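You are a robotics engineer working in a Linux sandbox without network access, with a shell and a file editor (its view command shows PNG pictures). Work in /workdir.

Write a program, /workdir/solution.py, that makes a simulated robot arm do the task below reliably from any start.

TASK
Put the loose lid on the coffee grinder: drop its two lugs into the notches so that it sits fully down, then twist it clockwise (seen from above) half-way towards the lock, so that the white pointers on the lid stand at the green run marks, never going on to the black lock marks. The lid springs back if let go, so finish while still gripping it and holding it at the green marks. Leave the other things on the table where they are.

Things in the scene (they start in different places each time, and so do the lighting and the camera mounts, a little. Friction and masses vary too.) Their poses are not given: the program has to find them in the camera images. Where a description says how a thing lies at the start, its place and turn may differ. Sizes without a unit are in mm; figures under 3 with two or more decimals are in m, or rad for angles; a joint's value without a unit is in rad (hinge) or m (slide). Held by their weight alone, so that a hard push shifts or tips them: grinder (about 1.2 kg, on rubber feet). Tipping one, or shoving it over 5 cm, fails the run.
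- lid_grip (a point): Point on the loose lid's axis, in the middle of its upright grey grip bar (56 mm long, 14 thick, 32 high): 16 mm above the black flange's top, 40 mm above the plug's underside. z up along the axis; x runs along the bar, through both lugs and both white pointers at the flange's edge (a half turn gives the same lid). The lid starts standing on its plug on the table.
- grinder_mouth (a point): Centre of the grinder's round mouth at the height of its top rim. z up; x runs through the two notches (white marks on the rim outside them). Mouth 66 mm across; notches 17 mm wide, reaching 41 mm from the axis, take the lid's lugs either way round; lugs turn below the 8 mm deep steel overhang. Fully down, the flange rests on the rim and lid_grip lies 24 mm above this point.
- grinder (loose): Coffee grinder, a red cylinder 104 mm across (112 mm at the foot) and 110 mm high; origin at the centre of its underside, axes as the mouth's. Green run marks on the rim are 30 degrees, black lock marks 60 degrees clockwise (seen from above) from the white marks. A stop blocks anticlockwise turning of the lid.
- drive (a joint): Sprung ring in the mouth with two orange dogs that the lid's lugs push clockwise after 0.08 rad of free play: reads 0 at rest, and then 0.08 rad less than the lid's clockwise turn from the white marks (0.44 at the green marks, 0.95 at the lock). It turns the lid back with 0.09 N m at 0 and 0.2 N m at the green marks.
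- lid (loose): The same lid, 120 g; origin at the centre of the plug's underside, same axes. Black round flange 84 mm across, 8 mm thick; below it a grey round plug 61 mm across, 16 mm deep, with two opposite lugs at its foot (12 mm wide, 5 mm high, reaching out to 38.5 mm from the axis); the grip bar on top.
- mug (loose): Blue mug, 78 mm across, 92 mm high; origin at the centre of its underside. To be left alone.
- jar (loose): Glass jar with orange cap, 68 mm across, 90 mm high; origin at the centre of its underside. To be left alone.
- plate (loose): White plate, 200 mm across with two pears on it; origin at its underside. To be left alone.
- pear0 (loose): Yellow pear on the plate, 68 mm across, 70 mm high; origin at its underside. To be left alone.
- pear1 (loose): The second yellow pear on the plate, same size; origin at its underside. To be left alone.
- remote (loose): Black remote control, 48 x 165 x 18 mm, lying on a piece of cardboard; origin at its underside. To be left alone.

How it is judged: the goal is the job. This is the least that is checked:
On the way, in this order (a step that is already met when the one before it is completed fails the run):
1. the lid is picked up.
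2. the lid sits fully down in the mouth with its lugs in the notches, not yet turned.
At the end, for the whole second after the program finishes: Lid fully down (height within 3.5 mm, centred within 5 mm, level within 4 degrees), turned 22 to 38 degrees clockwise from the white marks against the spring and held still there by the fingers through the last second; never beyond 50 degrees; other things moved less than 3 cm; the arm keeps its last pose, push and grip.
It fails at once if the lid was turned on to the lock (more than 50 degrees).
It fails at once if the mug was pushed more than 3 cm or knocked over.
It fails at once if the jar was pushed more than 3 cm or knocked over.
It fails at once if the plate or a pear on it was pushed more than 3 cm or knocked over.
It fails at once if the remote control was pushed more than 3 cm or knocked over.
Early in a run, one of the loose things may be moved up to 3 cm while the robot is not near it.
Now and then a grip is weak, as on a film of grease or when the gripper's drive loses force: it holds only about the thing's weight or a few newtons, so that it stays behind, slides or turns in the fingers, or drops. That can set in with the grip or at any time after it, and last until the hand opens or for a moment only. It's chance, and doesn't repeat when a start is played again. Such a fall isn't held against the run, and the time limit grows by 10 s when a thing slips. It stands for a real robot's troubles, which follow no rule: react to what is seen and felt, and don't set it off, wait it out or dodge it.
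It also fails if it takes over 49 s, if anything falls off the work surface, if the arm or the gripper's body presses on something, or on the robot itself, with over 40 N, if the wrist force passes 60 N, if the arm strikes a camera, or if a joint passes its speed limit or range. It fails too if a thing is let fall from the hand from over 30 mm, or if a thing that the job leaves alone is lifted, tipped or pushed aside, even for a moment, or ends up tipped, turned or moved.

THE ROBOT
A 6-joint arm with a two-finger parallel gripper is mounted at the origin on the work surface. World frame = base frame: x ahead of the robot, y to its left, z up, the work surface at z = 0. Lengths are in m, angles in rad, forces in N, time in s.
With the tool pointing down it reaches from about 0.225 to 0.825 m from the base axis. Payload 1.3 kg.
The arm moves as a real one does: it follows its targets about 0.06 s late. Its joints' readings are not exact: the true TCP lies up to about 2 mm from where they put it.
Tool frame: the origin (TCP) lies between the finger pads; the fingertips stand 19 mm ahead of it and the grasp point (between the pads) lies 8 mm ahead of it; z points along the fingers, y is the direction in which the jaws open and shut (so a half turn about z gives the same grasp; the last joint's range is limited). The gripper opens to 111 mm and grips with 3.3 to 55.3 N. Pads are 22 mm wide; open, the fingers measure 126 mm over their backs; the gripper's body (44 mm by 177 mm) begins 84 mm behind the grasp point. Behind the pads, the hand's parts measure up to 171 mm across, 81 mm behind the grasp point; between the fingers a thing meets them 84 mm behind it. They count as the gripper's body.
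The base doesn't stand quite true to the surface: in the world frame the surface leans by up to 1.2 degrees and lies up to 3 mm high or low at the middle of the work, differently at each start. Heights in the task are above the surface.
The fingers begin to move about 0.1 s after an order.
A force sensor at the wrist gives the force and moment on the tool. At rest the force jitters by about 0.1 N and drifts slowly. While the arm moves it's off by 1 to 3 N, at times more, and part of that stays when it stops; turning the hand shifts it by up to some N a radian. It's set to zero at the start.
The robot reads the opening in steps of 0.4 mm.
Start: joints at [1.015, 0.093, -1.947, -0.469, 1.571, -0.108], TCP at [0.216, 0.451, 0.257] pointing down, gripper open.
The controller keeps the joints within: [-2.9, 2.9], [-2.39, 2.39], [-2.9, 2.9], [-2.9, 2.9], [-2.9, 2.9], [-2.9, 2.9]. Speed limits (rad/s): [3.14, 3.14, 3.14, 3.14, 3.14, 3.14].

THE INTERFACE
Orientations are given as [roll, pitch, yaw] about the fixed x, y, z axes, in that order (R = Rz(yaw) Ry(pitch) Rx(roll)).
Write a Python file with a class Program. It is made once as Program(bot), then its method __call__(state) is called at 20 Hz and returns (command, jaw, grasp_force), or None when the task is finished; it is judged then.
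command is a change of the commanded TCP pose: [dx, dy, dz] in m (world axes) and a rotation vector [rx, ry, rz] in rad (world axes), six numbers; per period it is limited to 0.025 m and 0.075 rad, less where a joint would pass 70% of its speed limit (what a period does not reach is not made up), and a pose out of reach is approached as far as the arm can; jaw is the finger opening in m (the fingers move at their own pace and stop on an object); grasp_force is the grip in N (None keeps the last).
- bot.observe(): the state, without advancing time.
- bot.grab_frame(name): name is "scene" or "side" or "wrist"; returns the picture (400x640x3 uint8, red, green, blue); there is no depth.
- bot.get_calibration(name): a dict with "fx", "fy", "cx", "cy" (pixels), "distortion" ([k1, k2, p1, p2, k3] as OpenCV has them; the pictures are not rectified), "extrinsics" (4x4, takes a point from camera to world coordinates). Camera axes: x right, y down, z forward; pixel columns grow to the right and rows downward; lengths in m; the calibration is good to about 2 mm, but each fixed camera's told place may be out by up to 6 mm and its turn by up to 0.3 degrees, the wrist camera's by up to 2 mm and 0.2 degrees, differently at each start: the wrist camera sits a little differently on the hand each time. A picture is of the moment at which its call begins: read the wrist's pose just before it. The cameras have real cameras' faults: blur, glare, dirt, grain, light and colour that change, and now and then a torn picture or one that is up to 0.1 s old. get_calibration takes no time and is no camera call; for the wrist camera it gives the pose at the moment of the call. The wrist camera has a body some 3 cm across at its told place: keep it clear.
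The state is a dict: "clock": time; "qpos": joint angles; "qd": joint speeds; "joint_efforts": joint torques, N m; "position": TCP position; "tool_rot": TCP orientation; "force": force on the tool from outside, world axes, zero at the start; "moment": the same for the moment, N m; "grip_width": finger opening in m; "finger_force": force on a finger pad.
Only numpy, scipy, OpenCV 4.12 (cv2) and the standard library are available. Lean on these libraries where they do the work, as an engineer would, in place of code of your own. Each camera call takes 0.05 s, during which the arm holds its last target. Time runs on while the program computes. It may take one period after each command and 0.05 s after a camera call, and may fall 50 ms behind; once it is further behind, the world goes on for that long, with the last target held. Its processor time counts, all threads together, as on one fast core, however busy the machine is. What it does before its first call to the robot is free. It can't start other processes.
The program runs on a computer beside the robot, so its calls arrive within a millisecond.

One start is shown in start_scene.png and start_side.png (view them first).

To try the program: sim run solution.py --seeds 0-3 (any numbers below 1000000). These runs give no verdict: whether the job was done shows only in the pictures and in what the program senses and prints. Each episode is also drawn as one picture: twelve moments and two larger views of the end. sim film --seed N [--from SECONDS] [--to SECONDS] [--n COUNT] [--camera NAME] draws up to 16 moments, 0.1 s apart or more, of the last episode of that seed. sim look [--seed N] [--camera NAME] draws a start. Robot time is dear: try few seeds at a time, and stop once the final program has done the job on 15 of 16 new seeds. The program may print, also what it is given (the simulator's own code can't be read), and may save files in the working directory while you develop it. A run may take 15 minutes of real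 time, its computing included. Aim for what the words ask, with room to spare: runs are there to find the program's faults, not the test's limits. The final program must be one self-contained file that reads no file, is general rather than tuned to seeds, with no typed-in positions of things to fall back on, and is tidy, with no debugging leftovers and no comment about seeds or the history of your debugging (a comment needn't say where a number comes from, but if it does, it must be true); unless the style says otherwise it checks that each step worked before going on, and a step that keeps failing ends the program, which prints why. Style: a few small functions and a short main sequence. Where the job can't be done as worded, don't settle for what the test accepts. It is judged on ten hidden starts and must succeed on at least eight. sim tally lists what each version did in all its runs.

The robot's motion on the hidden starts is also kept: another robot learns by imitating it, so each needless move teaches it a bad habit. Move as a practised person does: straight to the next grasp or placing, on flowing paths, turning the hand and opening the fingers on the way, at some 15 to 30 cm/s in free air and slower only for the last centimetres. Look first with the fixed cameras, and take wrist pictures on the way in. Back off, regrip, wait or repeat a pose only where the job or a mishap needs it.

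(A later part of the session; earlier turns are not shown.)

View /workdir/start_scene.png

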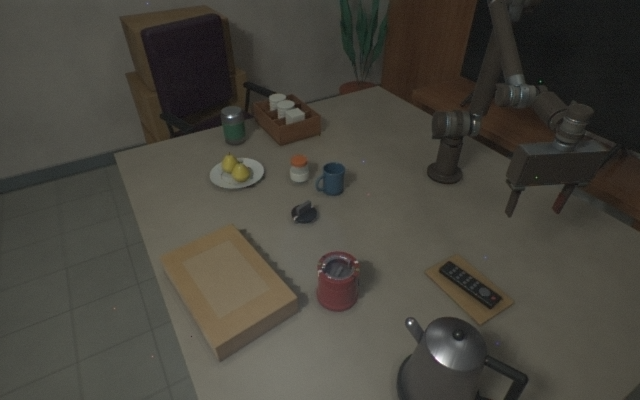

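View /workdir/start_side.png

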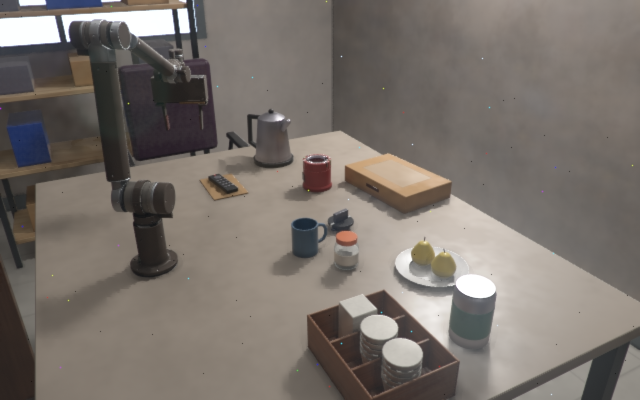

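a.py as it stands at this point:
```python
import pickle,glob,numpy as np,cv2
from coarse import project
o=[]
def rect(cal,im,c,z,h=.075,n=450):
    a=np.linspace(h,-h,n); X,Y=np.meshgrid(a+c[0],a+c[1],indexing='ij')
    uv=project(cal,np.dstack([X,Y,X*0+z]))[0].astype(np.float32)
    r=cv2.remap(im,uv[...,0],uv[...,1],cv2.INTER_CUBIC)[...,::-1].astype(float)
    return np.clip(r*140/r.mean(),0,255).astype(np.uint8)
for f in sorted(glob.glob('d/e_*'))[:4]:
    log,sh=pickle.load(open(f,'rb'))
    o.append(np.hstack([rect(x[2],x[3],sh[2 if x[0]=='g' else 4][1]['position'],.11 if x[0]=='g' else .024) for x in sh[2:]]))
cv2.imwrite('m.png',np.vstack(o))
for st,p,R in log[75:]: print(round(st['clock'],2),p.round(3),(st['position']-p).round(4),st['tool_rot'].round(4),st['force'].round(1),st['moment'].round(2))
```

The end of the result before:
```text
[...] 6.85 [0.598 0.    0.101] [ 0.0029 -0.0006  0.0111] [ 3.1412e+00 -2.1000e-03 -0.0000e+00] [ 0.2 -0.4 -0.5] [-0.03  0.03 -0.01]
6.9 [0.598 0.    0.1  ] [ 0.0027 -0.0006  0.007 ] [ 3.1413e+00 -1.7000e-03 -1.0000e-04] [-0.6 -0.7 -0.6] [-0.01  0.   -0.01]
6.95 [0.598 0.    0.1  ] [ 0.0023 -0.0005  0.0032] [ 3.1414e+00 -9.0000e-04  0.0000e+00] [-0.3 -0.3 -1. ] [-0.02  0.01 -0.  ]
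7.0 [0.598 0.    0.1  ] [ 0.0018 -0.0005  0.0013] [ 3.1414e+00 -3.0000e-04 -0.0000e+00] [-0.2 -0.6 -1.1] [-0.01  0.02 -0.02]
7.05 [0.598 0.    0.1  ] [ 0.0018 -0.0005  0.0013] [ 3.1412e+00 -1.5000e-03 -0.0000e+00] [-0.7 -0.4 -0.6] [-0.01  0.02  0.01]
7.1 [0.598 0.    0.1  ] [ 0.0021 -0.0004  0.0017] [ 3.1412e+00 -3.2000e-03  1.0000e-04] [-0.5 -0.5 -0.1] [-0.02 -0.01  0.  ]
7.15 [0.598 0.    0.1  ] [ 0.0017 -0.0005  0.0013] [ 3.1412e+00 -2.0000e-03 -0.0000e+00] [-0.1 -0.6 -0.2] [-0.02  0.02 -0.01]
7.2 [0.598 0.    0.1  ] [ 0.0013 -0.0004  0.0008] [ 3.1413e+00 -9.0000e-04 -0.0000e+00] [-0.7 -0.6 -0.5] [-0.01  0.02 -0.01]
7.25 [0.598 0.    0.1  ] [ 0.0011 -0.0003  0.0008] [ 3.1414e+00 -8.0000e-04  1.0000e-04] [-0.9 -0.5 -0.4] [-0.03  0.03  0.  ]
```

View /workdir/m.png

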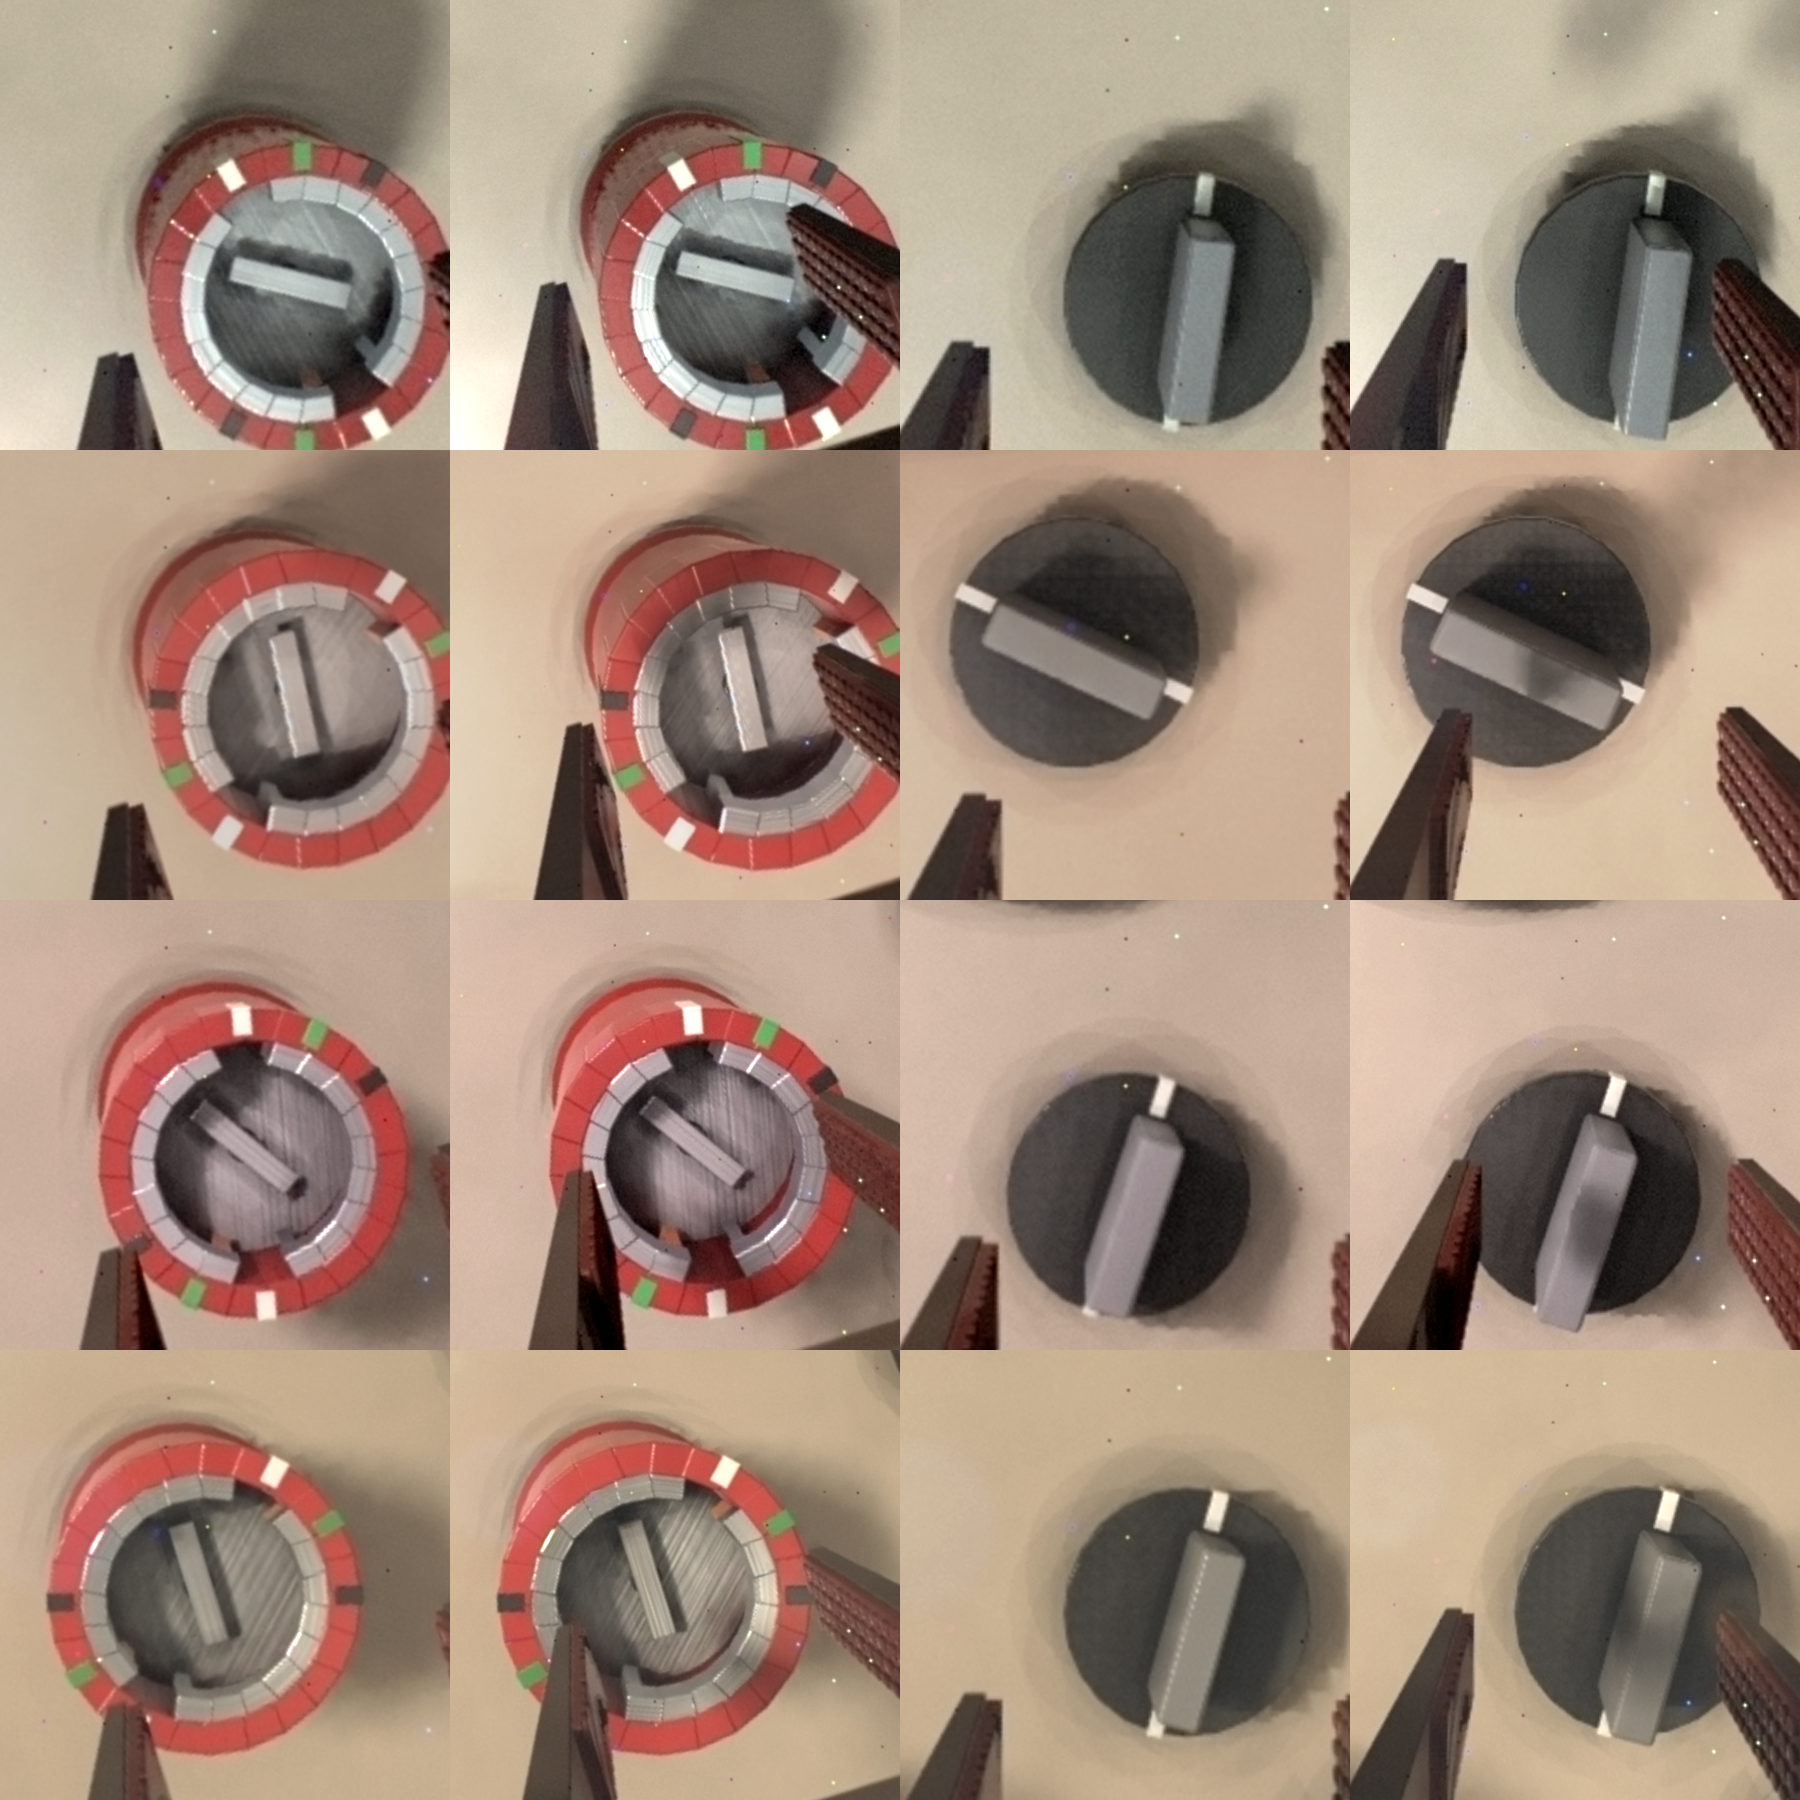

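```bash
cd /workdir; cat > vis.py <<'E'
"""Put the lid on the coffee grinder and hold it twisted to the green run marks.

A pose is an array [x, y, z, yaw]: the lid's is that of its grip point, the grinder's that of
its mouth, and the hand's that of the TCP with the fingers pointing down.
"""
from itertools import product

import cv2
import numpy as np
from scipy.interpolate import CubicHermiteSpline, PchipInterpolator
from scipy.optimize import least_squares
from scipy.spatial.transform import Rotation

cv2.setNumThreads(1)

PERIOD = 0.05
START = np.array([0.216, 0.451, 0.257, 1.123])  # the hand's first target
GRASP_AHEAD = 0.008    # grasp point ahead of the TCP
LID_HEIGHT = 0.040     # grip point above the plug's underside
RIM_HEIGHT = 0.110
SEATED = 0.024         # grip point above the mouth with the lid fully down
RUN_TURN = np.radians(30)


# ---------------------------------------------------------------- geometry

def turn(points, yaw):
    """Points (..., 3) turned about z."""
    c, s = np.cos(yaw), np.sin(yaw)
    return points @ np.array([[c, s, 0], [-s, c, 0], [0, 0, 1]])


def compose(pose, local):
    """The world pose of `local`, which is given relative to `pose`."""
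    return pose + np.r_[turn(local[:3], pose[3]), local[3]]


def relative(pose, other):
    """`other` relative to `pose`, for a thing that is the same after a half turn."""
    return np.r_[turn(other[:3] - pose[:3], -pose[3]), half_turns(other[3] - pose[3], 0)]


def half_turns(yaw, near):
    """`yaw` plus the number of half turns that brings it closest to `near`."""
    return near + (yaw - near + np.pi / 2) % np.pi - np.pi / 2


def circle(radius, z, degrees):
    a = np.radians(degrees)
    return np.c_[radius * np.cos(a), radius * np.sin(a), np.full(len(a), z)]


def hand_pose(state):
    return np.r_[state["position"], state["tool_rot"][2]]


# ---------------------------------------------------------------- edge models
# A row is one edge point: position, normal, the colour mix that grows along the normal, and
# the side on which it shows (1: only facing the camera, -1: only facing away, 0: both).

def round_edge(radius, z, degrees, sign, colour, side):
    return np.array([[*p, *n, *colour, side] for p, n in
                     zip(circle(radius, z, degrees), circle(sign, 0, degrees))])


def mark_edges(degrees, radii, z, width, colour):
    """Both long sides of a radial mark and of the one opposite."""
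    return np.array([[*turn(np.array([r, s * width / 2, z]), a), *turn(np.array([0, -s, 0]), a), *colour, 0]
                     for a in np.radians([degrees, degrees + 180]) for r in radii for s in (-1, 1)])


def around(step, gaps, width):
    """Angles round a circle in degrees, leaving out the gaps and those opposite."""
    return [a for a in range(0, 360, step) if all(abs((a - g + 90) % 180 - 90) > width for g in gaps)]


BRIGHT, RED = (0.33, 0.34, 0.33), (1, -0.7, -0.3)
MARK_RADII = np.linspace(0.045, 0.0505, 5)
LID = (np.vstack([round_edge(0.042, -0.016, around(5, [0], 8), 1, BRIGHT, -1),
                  round_edge(0.042, -0.024, around(5, [0], 8), 1, BRIGHT, 1)]),
       mark_edges(0, np.linspace(0.032, 0.040, 8), -0.015, 0.006, BRIGHT))
MOUTH = (np.vstack([round_edge(0.0415, 0, around(5, [0], 15), 1, RED, 0),
                    round_edge(0.052, 0, around(5, [0, -30, -60], 6), -1, RED, -1)]),
         np.vstack([mark_edges(0, MARK_RADII, 0, 0.006, (0, 0.6, 0.4)),
                    mark_edges(-30, MARK_RADII, 0, 0.006, (-0.8, 1, -0.2)),
                    mark_edges(-60, MARK_RADII, 0, 0.006, (-1, 0, 0))]))


# ---------------------------------------------------------------- pictures

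class View:
    """A camera at one moment, with a mask of the pixels that the hand leaves free."""

    def __init__(self, calibration, image=None):
        self.cal, self.image = calibration, image
        self.origin = calibration["extrinsics"][:3, 3]
        self.free = np.zeros((400, 640), np.uint8)
        self.free[3:-3, 3:-3] = 1

    def project(self, points):
        cal = self.cal
        p = (points - self.origin) @ cal["extrinsics"][:3, :3]
        xy = p[..., :2] / np.maximum(p[..., 2:], 0.01)
        r2 = (xy ** 2).sum(-1, keepdims=True)
        k1, k2, _, _, k3 = cal["distortion"]
        return xy * (1 + r2 * (k1 + r2 * (k2 + r2 * k3))) * [cal["fx"], cal["fy"]] + [cal["cx"], cal["cy"]]

    def hide(self, points):
        pixels = np.clip(self.project(points), -3000, 3000).astype(np.int32)
        cv2.fillConvexPoly(self.free, cv2.convexHull(pixels), 0)

    def hide_hand(self, state):
        rotation = Rotation.from_euler("xyz", state["tool_rot"])
        y = state["grip_width"] / 2
        parts = [[(x, s * (y + dy), z) for x in (-0.014, 0.014)
                  for dy, z in ((-0.002, 0.021), (0.010, 0.021), (-0.002, -0.07), (0.016, -0.07))] for s in (-1, 1)]
        parts.append(list(product((-0.02, 0.025), (-0.07, 0.07), (-0.068, -0.08))))
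        for corners in parts:
            self.hide(rotation.apply(corners) + state["position"])

    def hide_lid(self, lid):
        self.hide(lid[:3] + np.vstack([circle(0.043, z, range(0, 360, 10)) for z in (-0.016, -0.024)]))

    def sample(self, points):
        """Colours at a 2-D array of world points, and whether each is free of the hand."""
        pixels = self.project(points).astype(np.float32)
        return (cv2.remap(self.image, pixels, None, cv2.INTER_LINEAR).astype(np.float32),
                cv2.remap(self.free, pixels, None, cv2.INTER_NEAREST) > 0)


def place_edges(view, edges, pose):
    """The edges that show from this camera, with their world points and normals."""
    points, normals = turn(edges[:, :3], pose[3]) + pose[:3], turn(edges[:, 3:6], pose[3])
    outward = turn(edges[:, :3], pose[3])[:, :2]
    facing = (outward * (view.origin - points)[:, :2]).sum(1) / np.linalg.norm(outward, axis=1)
    shown = (edges[:, 9] == 0) | (edges[:, 9] * (facing + 0.004) > 0.004)
    return edges[shown], points[shown], normals[shown]


def find_centre(view, edges, guess, reach):
    """Centre of the round edges within `reach` of the guess, by a vote of the picture's gradients."""
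    cell, margin = 0.001, 60
    steps = int(reach / cell)
    axis = np.arange(-steps - margin, steps + margin + 1) * cell
    colours, free = view.sample(guess[:3] + np.dstack([*np.meshgrid(axis, axis, indexing="ij"),
                                                       np.full((len(axis),) * 2, edges[0, 2])]))
    cue = cv2.GaussianBlur(colours @ edges[0, 6:9].astype(np.float32), (0, 0), 1.2)
    gx, gy = np.gradient(cue)
    scale = free / (np.hypot(gx, gy) + 0.02 * colours.mean() + 0.1)
    gx, gy = gx * scale, gy * scale
    _, points, normals = place_edges(view, edges, guess)
    size = 2 * steps + 1
    votes = np.zeros((size, size))
    for (i, j), n in zip(np.rint((points - guess[:3])[:, :2] / cell).astype(int) + margin, normals):
        votes += n[0] * gx[i:i + size, j:j + size] + n[1] * gy[i:i + size, j:j + size]
    return guess[:2] + (np.array(np.unravel_index(votes.argmax(), votes.shape)) - steps) * cell


def find_yaw(view, marks, pose):
    """The turn at which the marks stand out best."""
    yaws = pose[3] + np.radians(np.arange(-90, 90, 1.5))
    sides = [view.sample(np.array([turn(marks[:, :3] + d * marks[:, 3:6], a) for a in yaws]) + pose[:3])
             for d in (0.002, -0.002)]
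    contrast = ((sides[0][0] - sides[1][0]) * marks[:, 6:9]).sum(-1) * (sides[0][1] & sides[1][1])
    return yaws[np.minimum(contrast[:, ::2], contrast[:, 1::2]).clip(0).sum(1).argmax()]


def trace_edges(view, edges, pose, reach):
    """Search across each model edge for the picture's: edges, pixels, pixel normals, strengths."""
    edges, points, normals = place_edges(view, edges, pose)
    offsets = np.arange(-reach - 0.00075, reach + 0.00076, 0.00025)
    colours, free = view.sample(points[:, None] + offsets[:, None] * normals[:, None])
    profile = cv2.GaussianBlur((colours * edges[:, None, 6:9]).sum(-1), (5, 1), 1.2)
    slope = (profile[:, 6:] - profile[:, :-6]) * (free[:, 6:] & free[:, :-6])
    peak = slope.max(1)
    weights = (slope - 0.7 * peak[:, None]).clip(0) + 1e-9
    weights *= np.abs(np.arange(slope.shape[1]) - slope.argmax(1)[:, None]) <= 5
    found = points + (weights @ offsets[3:-3] / weights.sum(1))[:, None] * normals
    pixels = view.project(found)
    along = view.project(found + 0.001 * np.cross(normals, [0, 0, 1])) - pixels
    across = along[:, ::-1] * [1, -1] / np.linalg.norm(along, axis=1, keepdims=True)
    seen = free[:, len(offsets) // 2 - 5:len(offsets) // 2 + 6].all(1)
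    strength = peak / (colours.mean((1, 2)) + 5)
    return edges[seen], pixels[seen], across[seen], strength[seen]


def locate(view, model, guess, reach, height_spread=0.01):
    """Pose of a round, marked thing near the guess, or None if the picture does not show it."""
    rings, marks = model
    pose = np.r_[find_centre(view, rings, guess, reach), guess[2:]]
    pose[3] = find_yaw(view, marks, pose)
    for search in (0.003, 0.002, 0.0012):
        edges, pixels, across, strength = trace_edges(view, np.vstack(model), pose, search)
        clear = strength > 0.06
        if clear.sum() < 25:
            return None

        def misfit(p):
            return ((view.project(turn(edges[:, :3], p[3]) + p[:3]) - pixels) * across).sum(1)

        pose = least_squares(lambda p: np.r_[misfit(p)[clear], (p[2] - guess[2]) / height_spread], pose,
                             loss="cauchy", f_scale=0.6, x_scale=[1, 1, 3, 20], max_nfev=8).x
    good = clear & (np.abs(misfit(pose)) < 1)
    on_mark = np.abs((edges[:, :2] * edges[:, 3:5]).sum(1)) < 0.01
    view.q = (good[~on_mark].sum(), (~on_mark).sum(), good[on_mark].sum(), on_mark.sum())
    view.dbg = (pixels, good)
    if good[~on_mark].mean() < 0.55 or good[on_mark].sum() < 10:
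        return None
    return pose
E
cat > a.py <<'E'
import pickle,glob,time
from vis import *
np.set_printoptions(precision=1,suppress=True,linewidth=200)
o=[]
for f in sorted(glob.glob('d/e_*')):
    log,sh=pickle.load(open(f,'rb')); row=[]
    for tag,st,cal,im in sh[2:]:
        t=time.process_time();v=View(cal,im);v.hide_hand(st)
        c=sh[2 if tag=='g' else 4][1]['position']
        p=locate(v,MOUTH if tag=='g' else LID,np.r_[c[:2],.11 if tag=='g' else .04,0],.05)
        print(tag,p if p is None else p*[1e3,1e3,1e3,57.3],np.array(v.q),round(time.process_time()-t,3))
        a=im[...,::-1].copy();a[v.free==0,0]+=60
        for u,g in zip(*v.dbg): a[int(round(u[1])),int(round(u[0]))]=(0,255,0) if g else (255,0,255)
        row.append(a[100:380,160:500])
    o.append(np.hstack(row))
cv2.imwrite('m.png',cv2.resize(np.vstack(o[:4]),None,fx=1.4,fy=1.4))
E
python3 a.py
```

View /workdir/m.png

```text
g [603.2 264.2 105.6  30.4] [64 65 45 45] 0.024
g [603.6 264.  106.2  30.3] [23 24 23 27] 0.02
l [439.5   2.5  35.8  -8.3] [57 59 24 32] 0.019
l None [19 43  7 27] 0.022
g [532.7 275.3 114.6 -33.7] [71 73 50 50] 0.024
g [533.2 275.1 115.7 -33.7] [32 34 33 33] 0.03
l [704.8  -6.6  37.7  65.3] [59 61 31 32] 0.019
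l [704.5  -7.1  37.8  65.3] [50 53 28 32] 0.021
g [554.3  45.  106.3   4.9] [85 87 54 54] 0.02
g [554.9  45.  108.7   4.7] [23 24 20 20] 0.02
l [ 513.1 -376.7   28.7  -18.7] [63 63 23 32] 0.019
l None [16 33  8 16] 0.018
g [482.1 144.3 109.3 -28.7] [86 87 45 45] 0.028
g [482.1 144.3 110.  -28.7] [43 46 26 26] 0.027
l [583.6 -22.1  32.9 -15.5] [64 64 25 32] 0.025
l [583.5 -22.3  34.5 -15. ] [38 39 22 24] 0.025
g [632.8  92.4 108.6 -29.3] [75 77 50 50] 0.019
g [632.9  92.  108.2 -29.3] [45 47 41 41] 0.018
l [492.4 -14.6  37.3 -32.8] [56 59 16 20] 0.017
l [492.2 -15.   38.  -32.6] [51 55 16 16] 0.018
g [538.3 133.6 109.4 -15.2] [78 81 55 55] 0.02
g [538.4 133.2 109.7 -15.3] [32 34 24 24] 0.018
l [ 706.8 -124.5   30.3   22.7] [59 60 22 32] 0.016
l [ 706.5 -124.9   30.9   22.4] [55 56 16 31] 0.017
```

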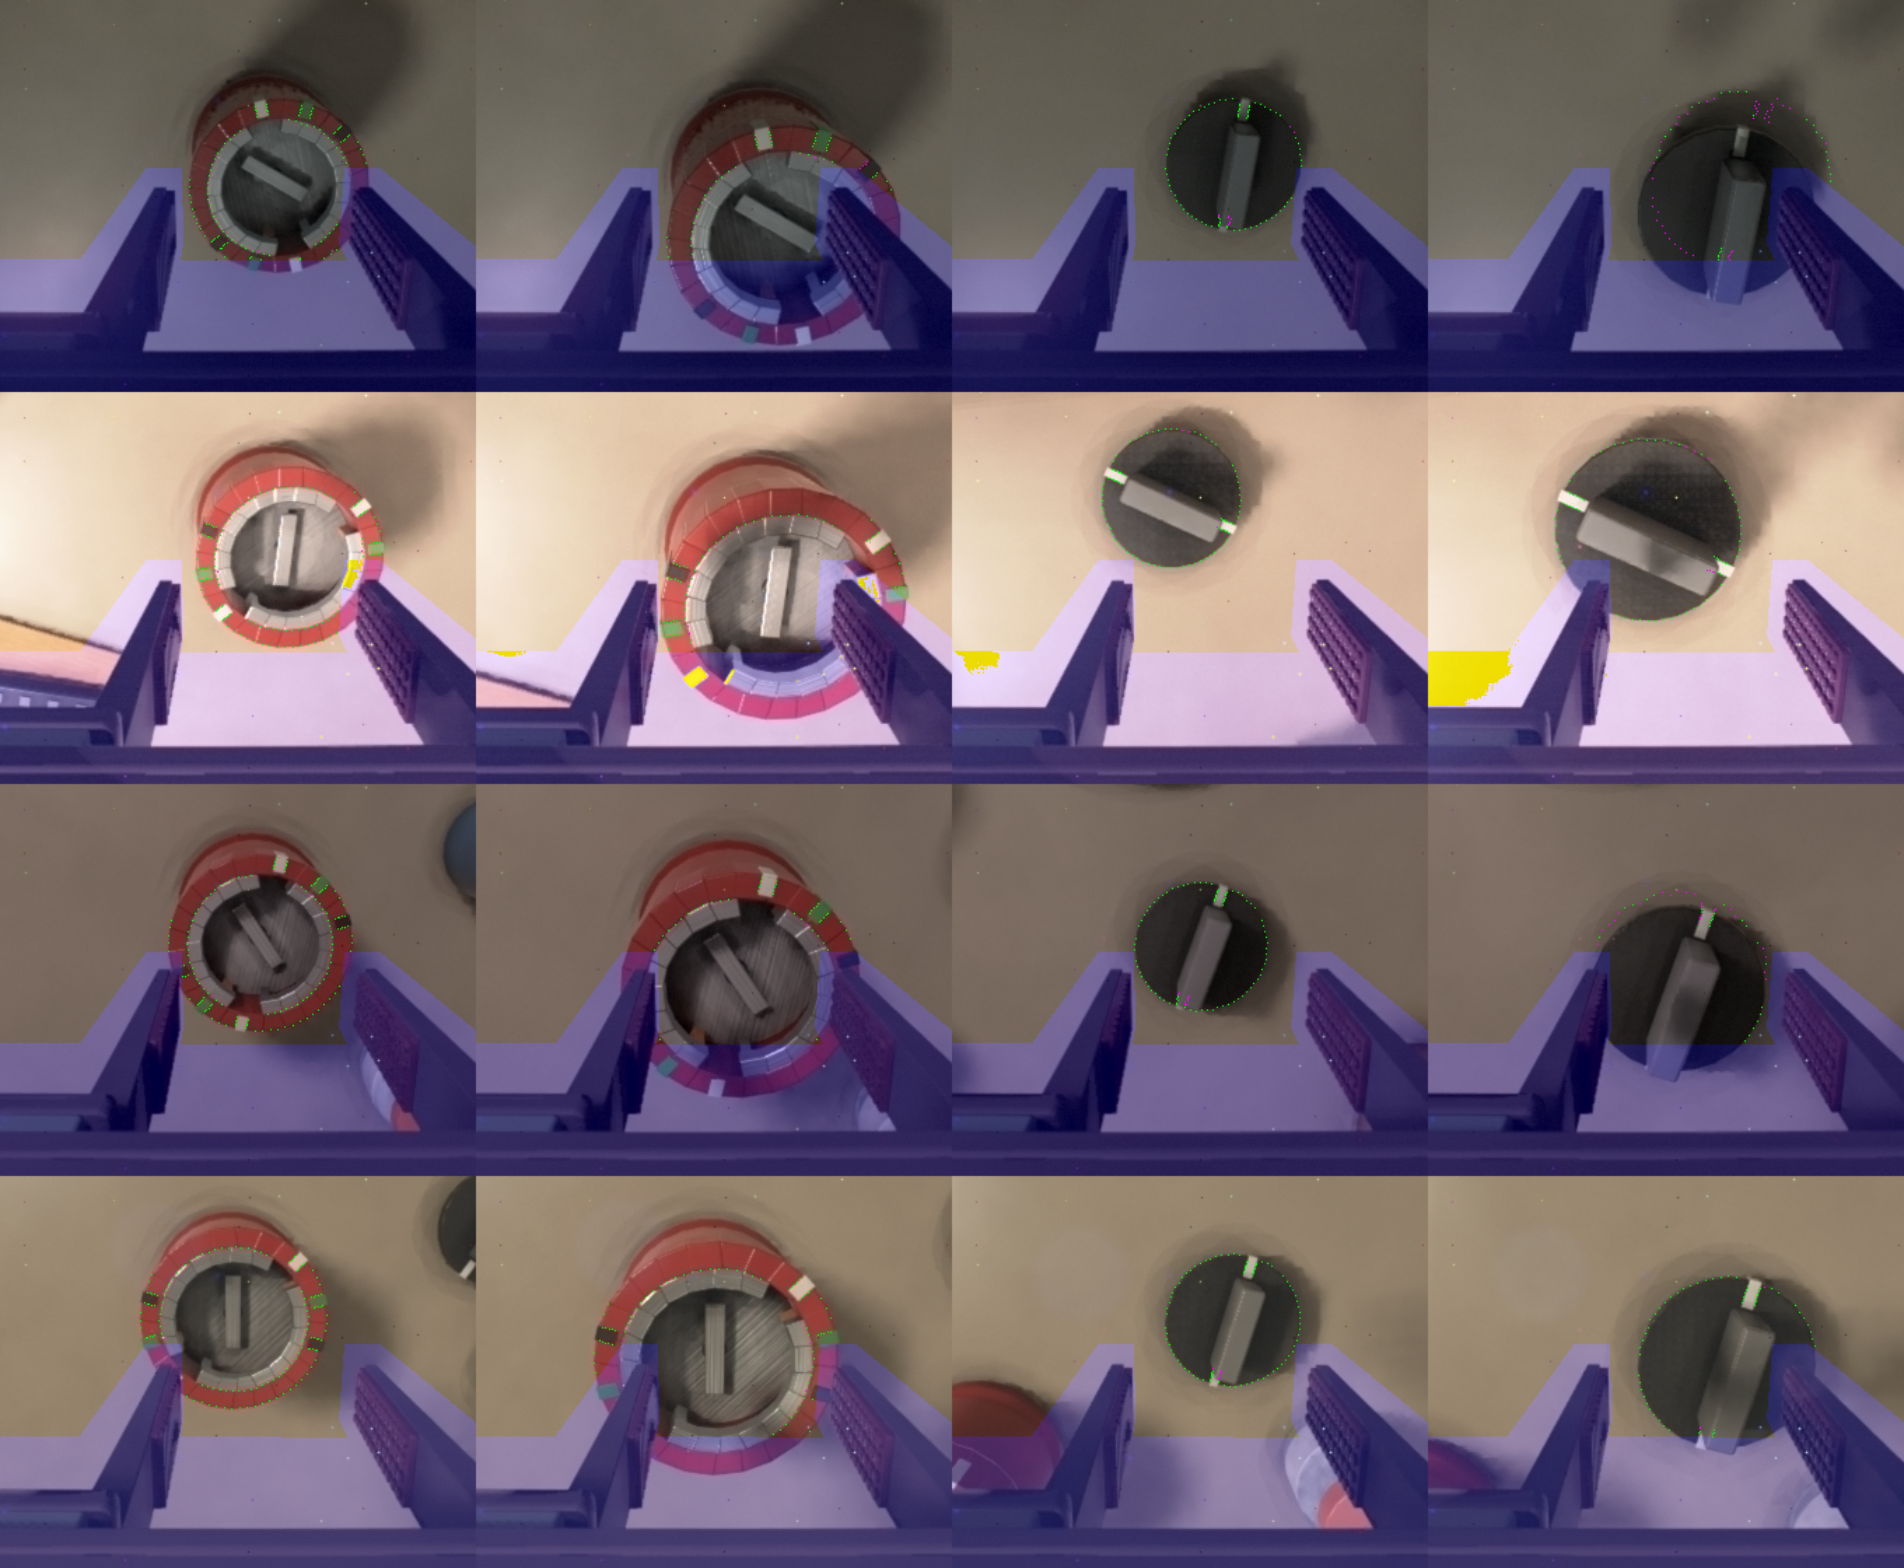

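```bash
cd /workdir; python3 - <<'E'
s=open('vis.py').read()
a=s.index("    size = 2 * steps + 1"); b=s.index("def find_yaw")
s=s[:a]+'''    size, best = 2 * steps + 1, (-np.inf, None)
    for zoom in (0.94, 0.97, 1, 1.03, 1.06):  # a thing higher than guessed looks larger
        votes = np.zeros((size, size), np.float32)
        for (i, j), n in zip(np.rint((points - guess[:3])[:, :2] * zoom / cell).astype(int) + margin,
                             normals.astype(np.float32)):
            votes += n[0] * gx[i:i + size, j:j + size] + n[1] * gy[i:i + size, j:j + size]
        if votes.max() > best[0]:
            shift = (np.array(np.unravel_index(votes.argmax(), votes.shape)) - steps) * cell
            best = votes.max(), view.origin + (guess[:3] + [*shift, 0] - view.origin) / zoom
    return best[1]


'''+s[b:]
s=s.replace("guess, reach), guess[2:]]","guess, reach), guess[3]]")
s=s.replace("product((-0.02, 0.025), (-0.07, 0.07), (-0.068, -0.08))","product((-0.02, 0.018), (-0.07, 0.07), (-0.072, -0.08))")
s=s.replace("round_edge(0.042,","round_edge(0.0415,").replace("(-0.014, 0.014)","(-0.013, 0.013)").replace("0.021)","0.020)")
s+='''

# ---------------------------------------------------------------- search with the fixed cameras

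TABLE = np.stack(np.meshgrid(np.arange(0.2, 0.83, 0.007), np.arange(-0.55, 0.55, 0.007), indexing="ij"), -1)


def ramp(x, low, high):
    return np.clip((x - low) / (high - low), 0, 1)


def colour_cues(image):
    """How red, how neutrally dark and how cardboard-coloured each pixel is beside the table."""
    small = cv2.resize(image, None, fx=0.25, fy=0.25, interpolation=cv2.INTER_AREA)
    table = cv2.resize(cv2.medianBlur(small, 31), image.shape[1::-1])
    r, g, b = cv2.split(cv2.log((cv2.medianBlur(image, 3) + np.float32(4)) / (table + np.float32(4))))
    red = ramp(r - np.maximum(g, b), 0.1, 0.4) * ramp(g - b, 0.3, 0.1)
    dark = ramp(np.maximum(r, g), -0.15, -0.6) * ramp(np.abs(r - b + 0.15), 0.45, 0.25)
    card = ramp(r - b, 0.1, 0.25) * ramp(g - b, 0.03, 0.12)
    return red, dark, card


def box_means(view, cue, z, width, height):
    """For each place on the table, the cue's mean on and around a thing of this size."""
    points = np.dstack([TABLE, np.full(TABLE.shape[:2], z)])
    pixels = view.project(points) + 0.5
    half = view.cal["fx"] / np.linalg.norm(points - view.origin, axis=-1, keepdims=True) * [width / 2, height / 2]
    total = cv2.integral(cue)

    def box(zoom):
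        (u0, v0), (u1, v1) = (np.moveaxis(np.rint(pixels + s * half).clip(0, [640, 400]).astype(int), -1, 0)
                              for s in (-zoom, zoom))
        return np.array([total[v1, u1] - total[v0, u1] - total[v1, u0] + total[v0, u0], (u1 - u0) * (v1 - v0)])

    inside, outside = box(0.8), box(1.6) - box(1.1)
    return inside[0] / inside[1].clip(1), outside[0] / outside[1].clip(1)


def best_places(scores, count):
    """The best separate places by both cameras' scores, as (score, xy)."""
    score, places = np.sum(scores, 0) + np.min(scores, 0), []
    for _ in range(count):
        at = np.unravel_index(score.argmax(), score.shape)
        places.append((score[at], TABLE[at]))
        score[np.linalg.norm(TABLE - TABLE[at], axis=-1) < 0.07] = -np.inf
    return places


def survey(views):
    """Rough poses: the grinder's, and the likeliest ones of the lid."""
    reds, darks, cards = [], [], []
    for view in views:
        red, dark, card = colour_cues(view.image)
        reds.append(np.subtract(*box_means(view, red, 0.045, 0.104, 0.10)))
        darks.append(np.subtract(*box_means(view, dark, 0.025, 0.084, 0.06)))
        cards.append(box_means(view, card, 0.015, 0.084, 0.06)[1])
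    return best_places(reds,2), best_places(np.array(darks) - 1.5 * np.min(cards, 0), 3)
'''
open('vis.py','w').write(s)
E
python3 a.py; cat > b.py <<'E'
import pickle,glob,time
from vis import *
for f in sorted(glob.glob('d/p_*')):
    d=pickle.load(open(f,'rb'));t=time.process_time()
    g,l=survey([View(*d[n]) for n in('scene','side')])
    print(*['%.2f (%.3f %.3f) |'%(s,*p) for s,p in g+l],round(time.process_time()-t,3))
E
python3 b.py
```

```text
g [603.4 264.3 106.6  30.4] [73 74 60 60] 0.038
g [603.9 264.2 107.3  30.4] [41 42 30 36] 0.039
l [444.1   3.4  46.   -8.3] [46 60 23 32] 0.036
l [447.9   2.6  52.4  -5.1] [28 48 18 32] 0.038
g [532.8 275.3 114.7 -33.7] [73 75 50 50] 0.035
g [533.1 275.  115.3 -33.6] [51 53 43 46] 0.037
l [705.4  -6.7  41.3  65.3] [58 61 31 32] 0.031
l [705.5  -7.3  40.7  66.2] [50 53 27 32] 0.037
g [554.3  45.  106.4   4.9] [85 87 54 54] 0.034
g [554.6  44.5 106.7   4.8] [47 49 42 42] 0.024
l [ 514.2 -376.6   32.4  -18.6] [63 63 23 32] 0.02
l [ 514.1 -377.    32.3  -18.9] [48 53 20 32] 0.021
g [482.1 144.2 109.3 -28.7] [87 88 46 46] 0.024
g [482.  144.2 109.3 -28.7] [76 78 29 29] 0.023
l [584.5 -21.7  36.6 -15.4] [64 64 27 32] 0.019
l [584.4 -21.9  36.6 -15.2] [47 51 32 32] 0.021
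g [632.9  92.4 108.8 -29.2] [77 79 53 53] 0.024
g [633.   92.1 108.9 -29.2] [66 71 50 50] 0.025
l [493.2 -14.7  40.9 -32.8] [55 59 16 20] 0.022
l [493.1 -15.1  40.7 -32.6] [51 55 16 16] 0.021
g [538.3 133.5 108.9 -15.2] [78 80 55 55] 0.028
g [538.3 133.2 109.4 -15.3] [56 58 40 40] 0.028
l [ 707.4 -124.1   34.    22.6] [59 60 23 32] 0.024
l [ 707.1 -124.4   33.7   22.4] [56 57 16 31] 0.021
2.10 (0.620 0.283) | 0.92 (0.662 0.339) | 2.08 (0.459 0.017) | 1.60 (0.473 -0.249) | 1.09 (0.571 0.465) | 0.064
2.76 (0.543 0.297) | 1.14 (0.508 0.234) | 2.15 (0.697 -0.025) | 1.08 (0.487 -0.088) | 0.78 (0.522 0.465) | 0.057
2.60 (0.487 0.143) | 1.33 (0.452 0.080) | 2.04 (0.592 -0.011) | 1.54 (0.585 0.472) | 1.10 (0.627 0.528) | 0.054
2.33 (0.571 0.059) | 1.50 (0.529 0.003) | 1.43 (0.543 -0.375) | 1.18 (0.529 0.472) | 1.01 (0.620 0.514) | 0.049
2.75 (0.550 0.150) | 1.21 (0.515 0.087) | 2.15 (0.690 -0.102) | 0.87 (0.466 -0.116) | 0.83 (0.648 0.500) | 0.055
2.39 (0.634 0.115) | 1.07 (0.599 0.052) | 2.24 (0.494 -0.032) | 1.60 (0.480 -0.284) | 1.21 (0.543 0.465) | 0.057
2.67 (0.515 0.290) | 0.97 (0.473 0.234) | 2.40 (0.648 -0.179) | 1.48 (0.466 -0.277) | 1.24 (0.508 -0.221) | 0.056
2.33 (0.669 0.220) | 1.20 (0.627 0.164) | 1.83 (0.543 -0.032) | 1.06 (0.557 0.465) | 0.72 (0.480 0.493) | 0.054
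2.76 (0.571 0.255) | 1.08 (0.529 0.199) | 1.59 (0.501 -0.410) | 1.01 (0.641 -0.095) | 0.95 (0.501 0.171) | 0.053
2.31 (0.529 0.255) | 1.04 (0.494 0.192) | 1.67 (0.592 -0.214) | 1.27 (0.641 0.528) | 1.19 (0.452 -0.368) | 0.054
2.49 (0.697 0.143) | 0.88 (0.732 0.206) | 1.45 (0.536 -0.277) | 1.23 (0.641 -0.032) | 1.21 (0.340 0.381) | 0.038
2.31 (0.473 0.136) | 1.06 (0.452 0.066) | 2.37 (0.424 -0.228) | 1.39 (0.627 0.528) | 1.27 (0.508 -0.018) | 0.034
2.67 (0.480 0.276) | 0.98 (0.438 0.220) | 2.37 (0.452 0.003) | 1.22 (0.620 0.493) | 0.58 (0.417 -0.326) | 0.034
2.27 (0.592 0.374) | 0.80 (0.550 0.318) | 2.17 (0.375 -0.221) | 0.96 (0.459 -0.298) | 0.84 (0.508 0.514) | 0.035
1.43 (0.662 0.199) | 0.55 (0.627 0.136) | 1.67 (0.613 -0.032) | 1.25 (0.473 -0.046) | 1.15 (0.431 -0.102) | 0.035
2.17 (0.515 0.276) | 0.99 (0.473 0.220) | 1.79 (0.627 -0.046) | 1.62 (0.473 -0.228) | 1.07 (0.438 -0.291) | 0.035
```

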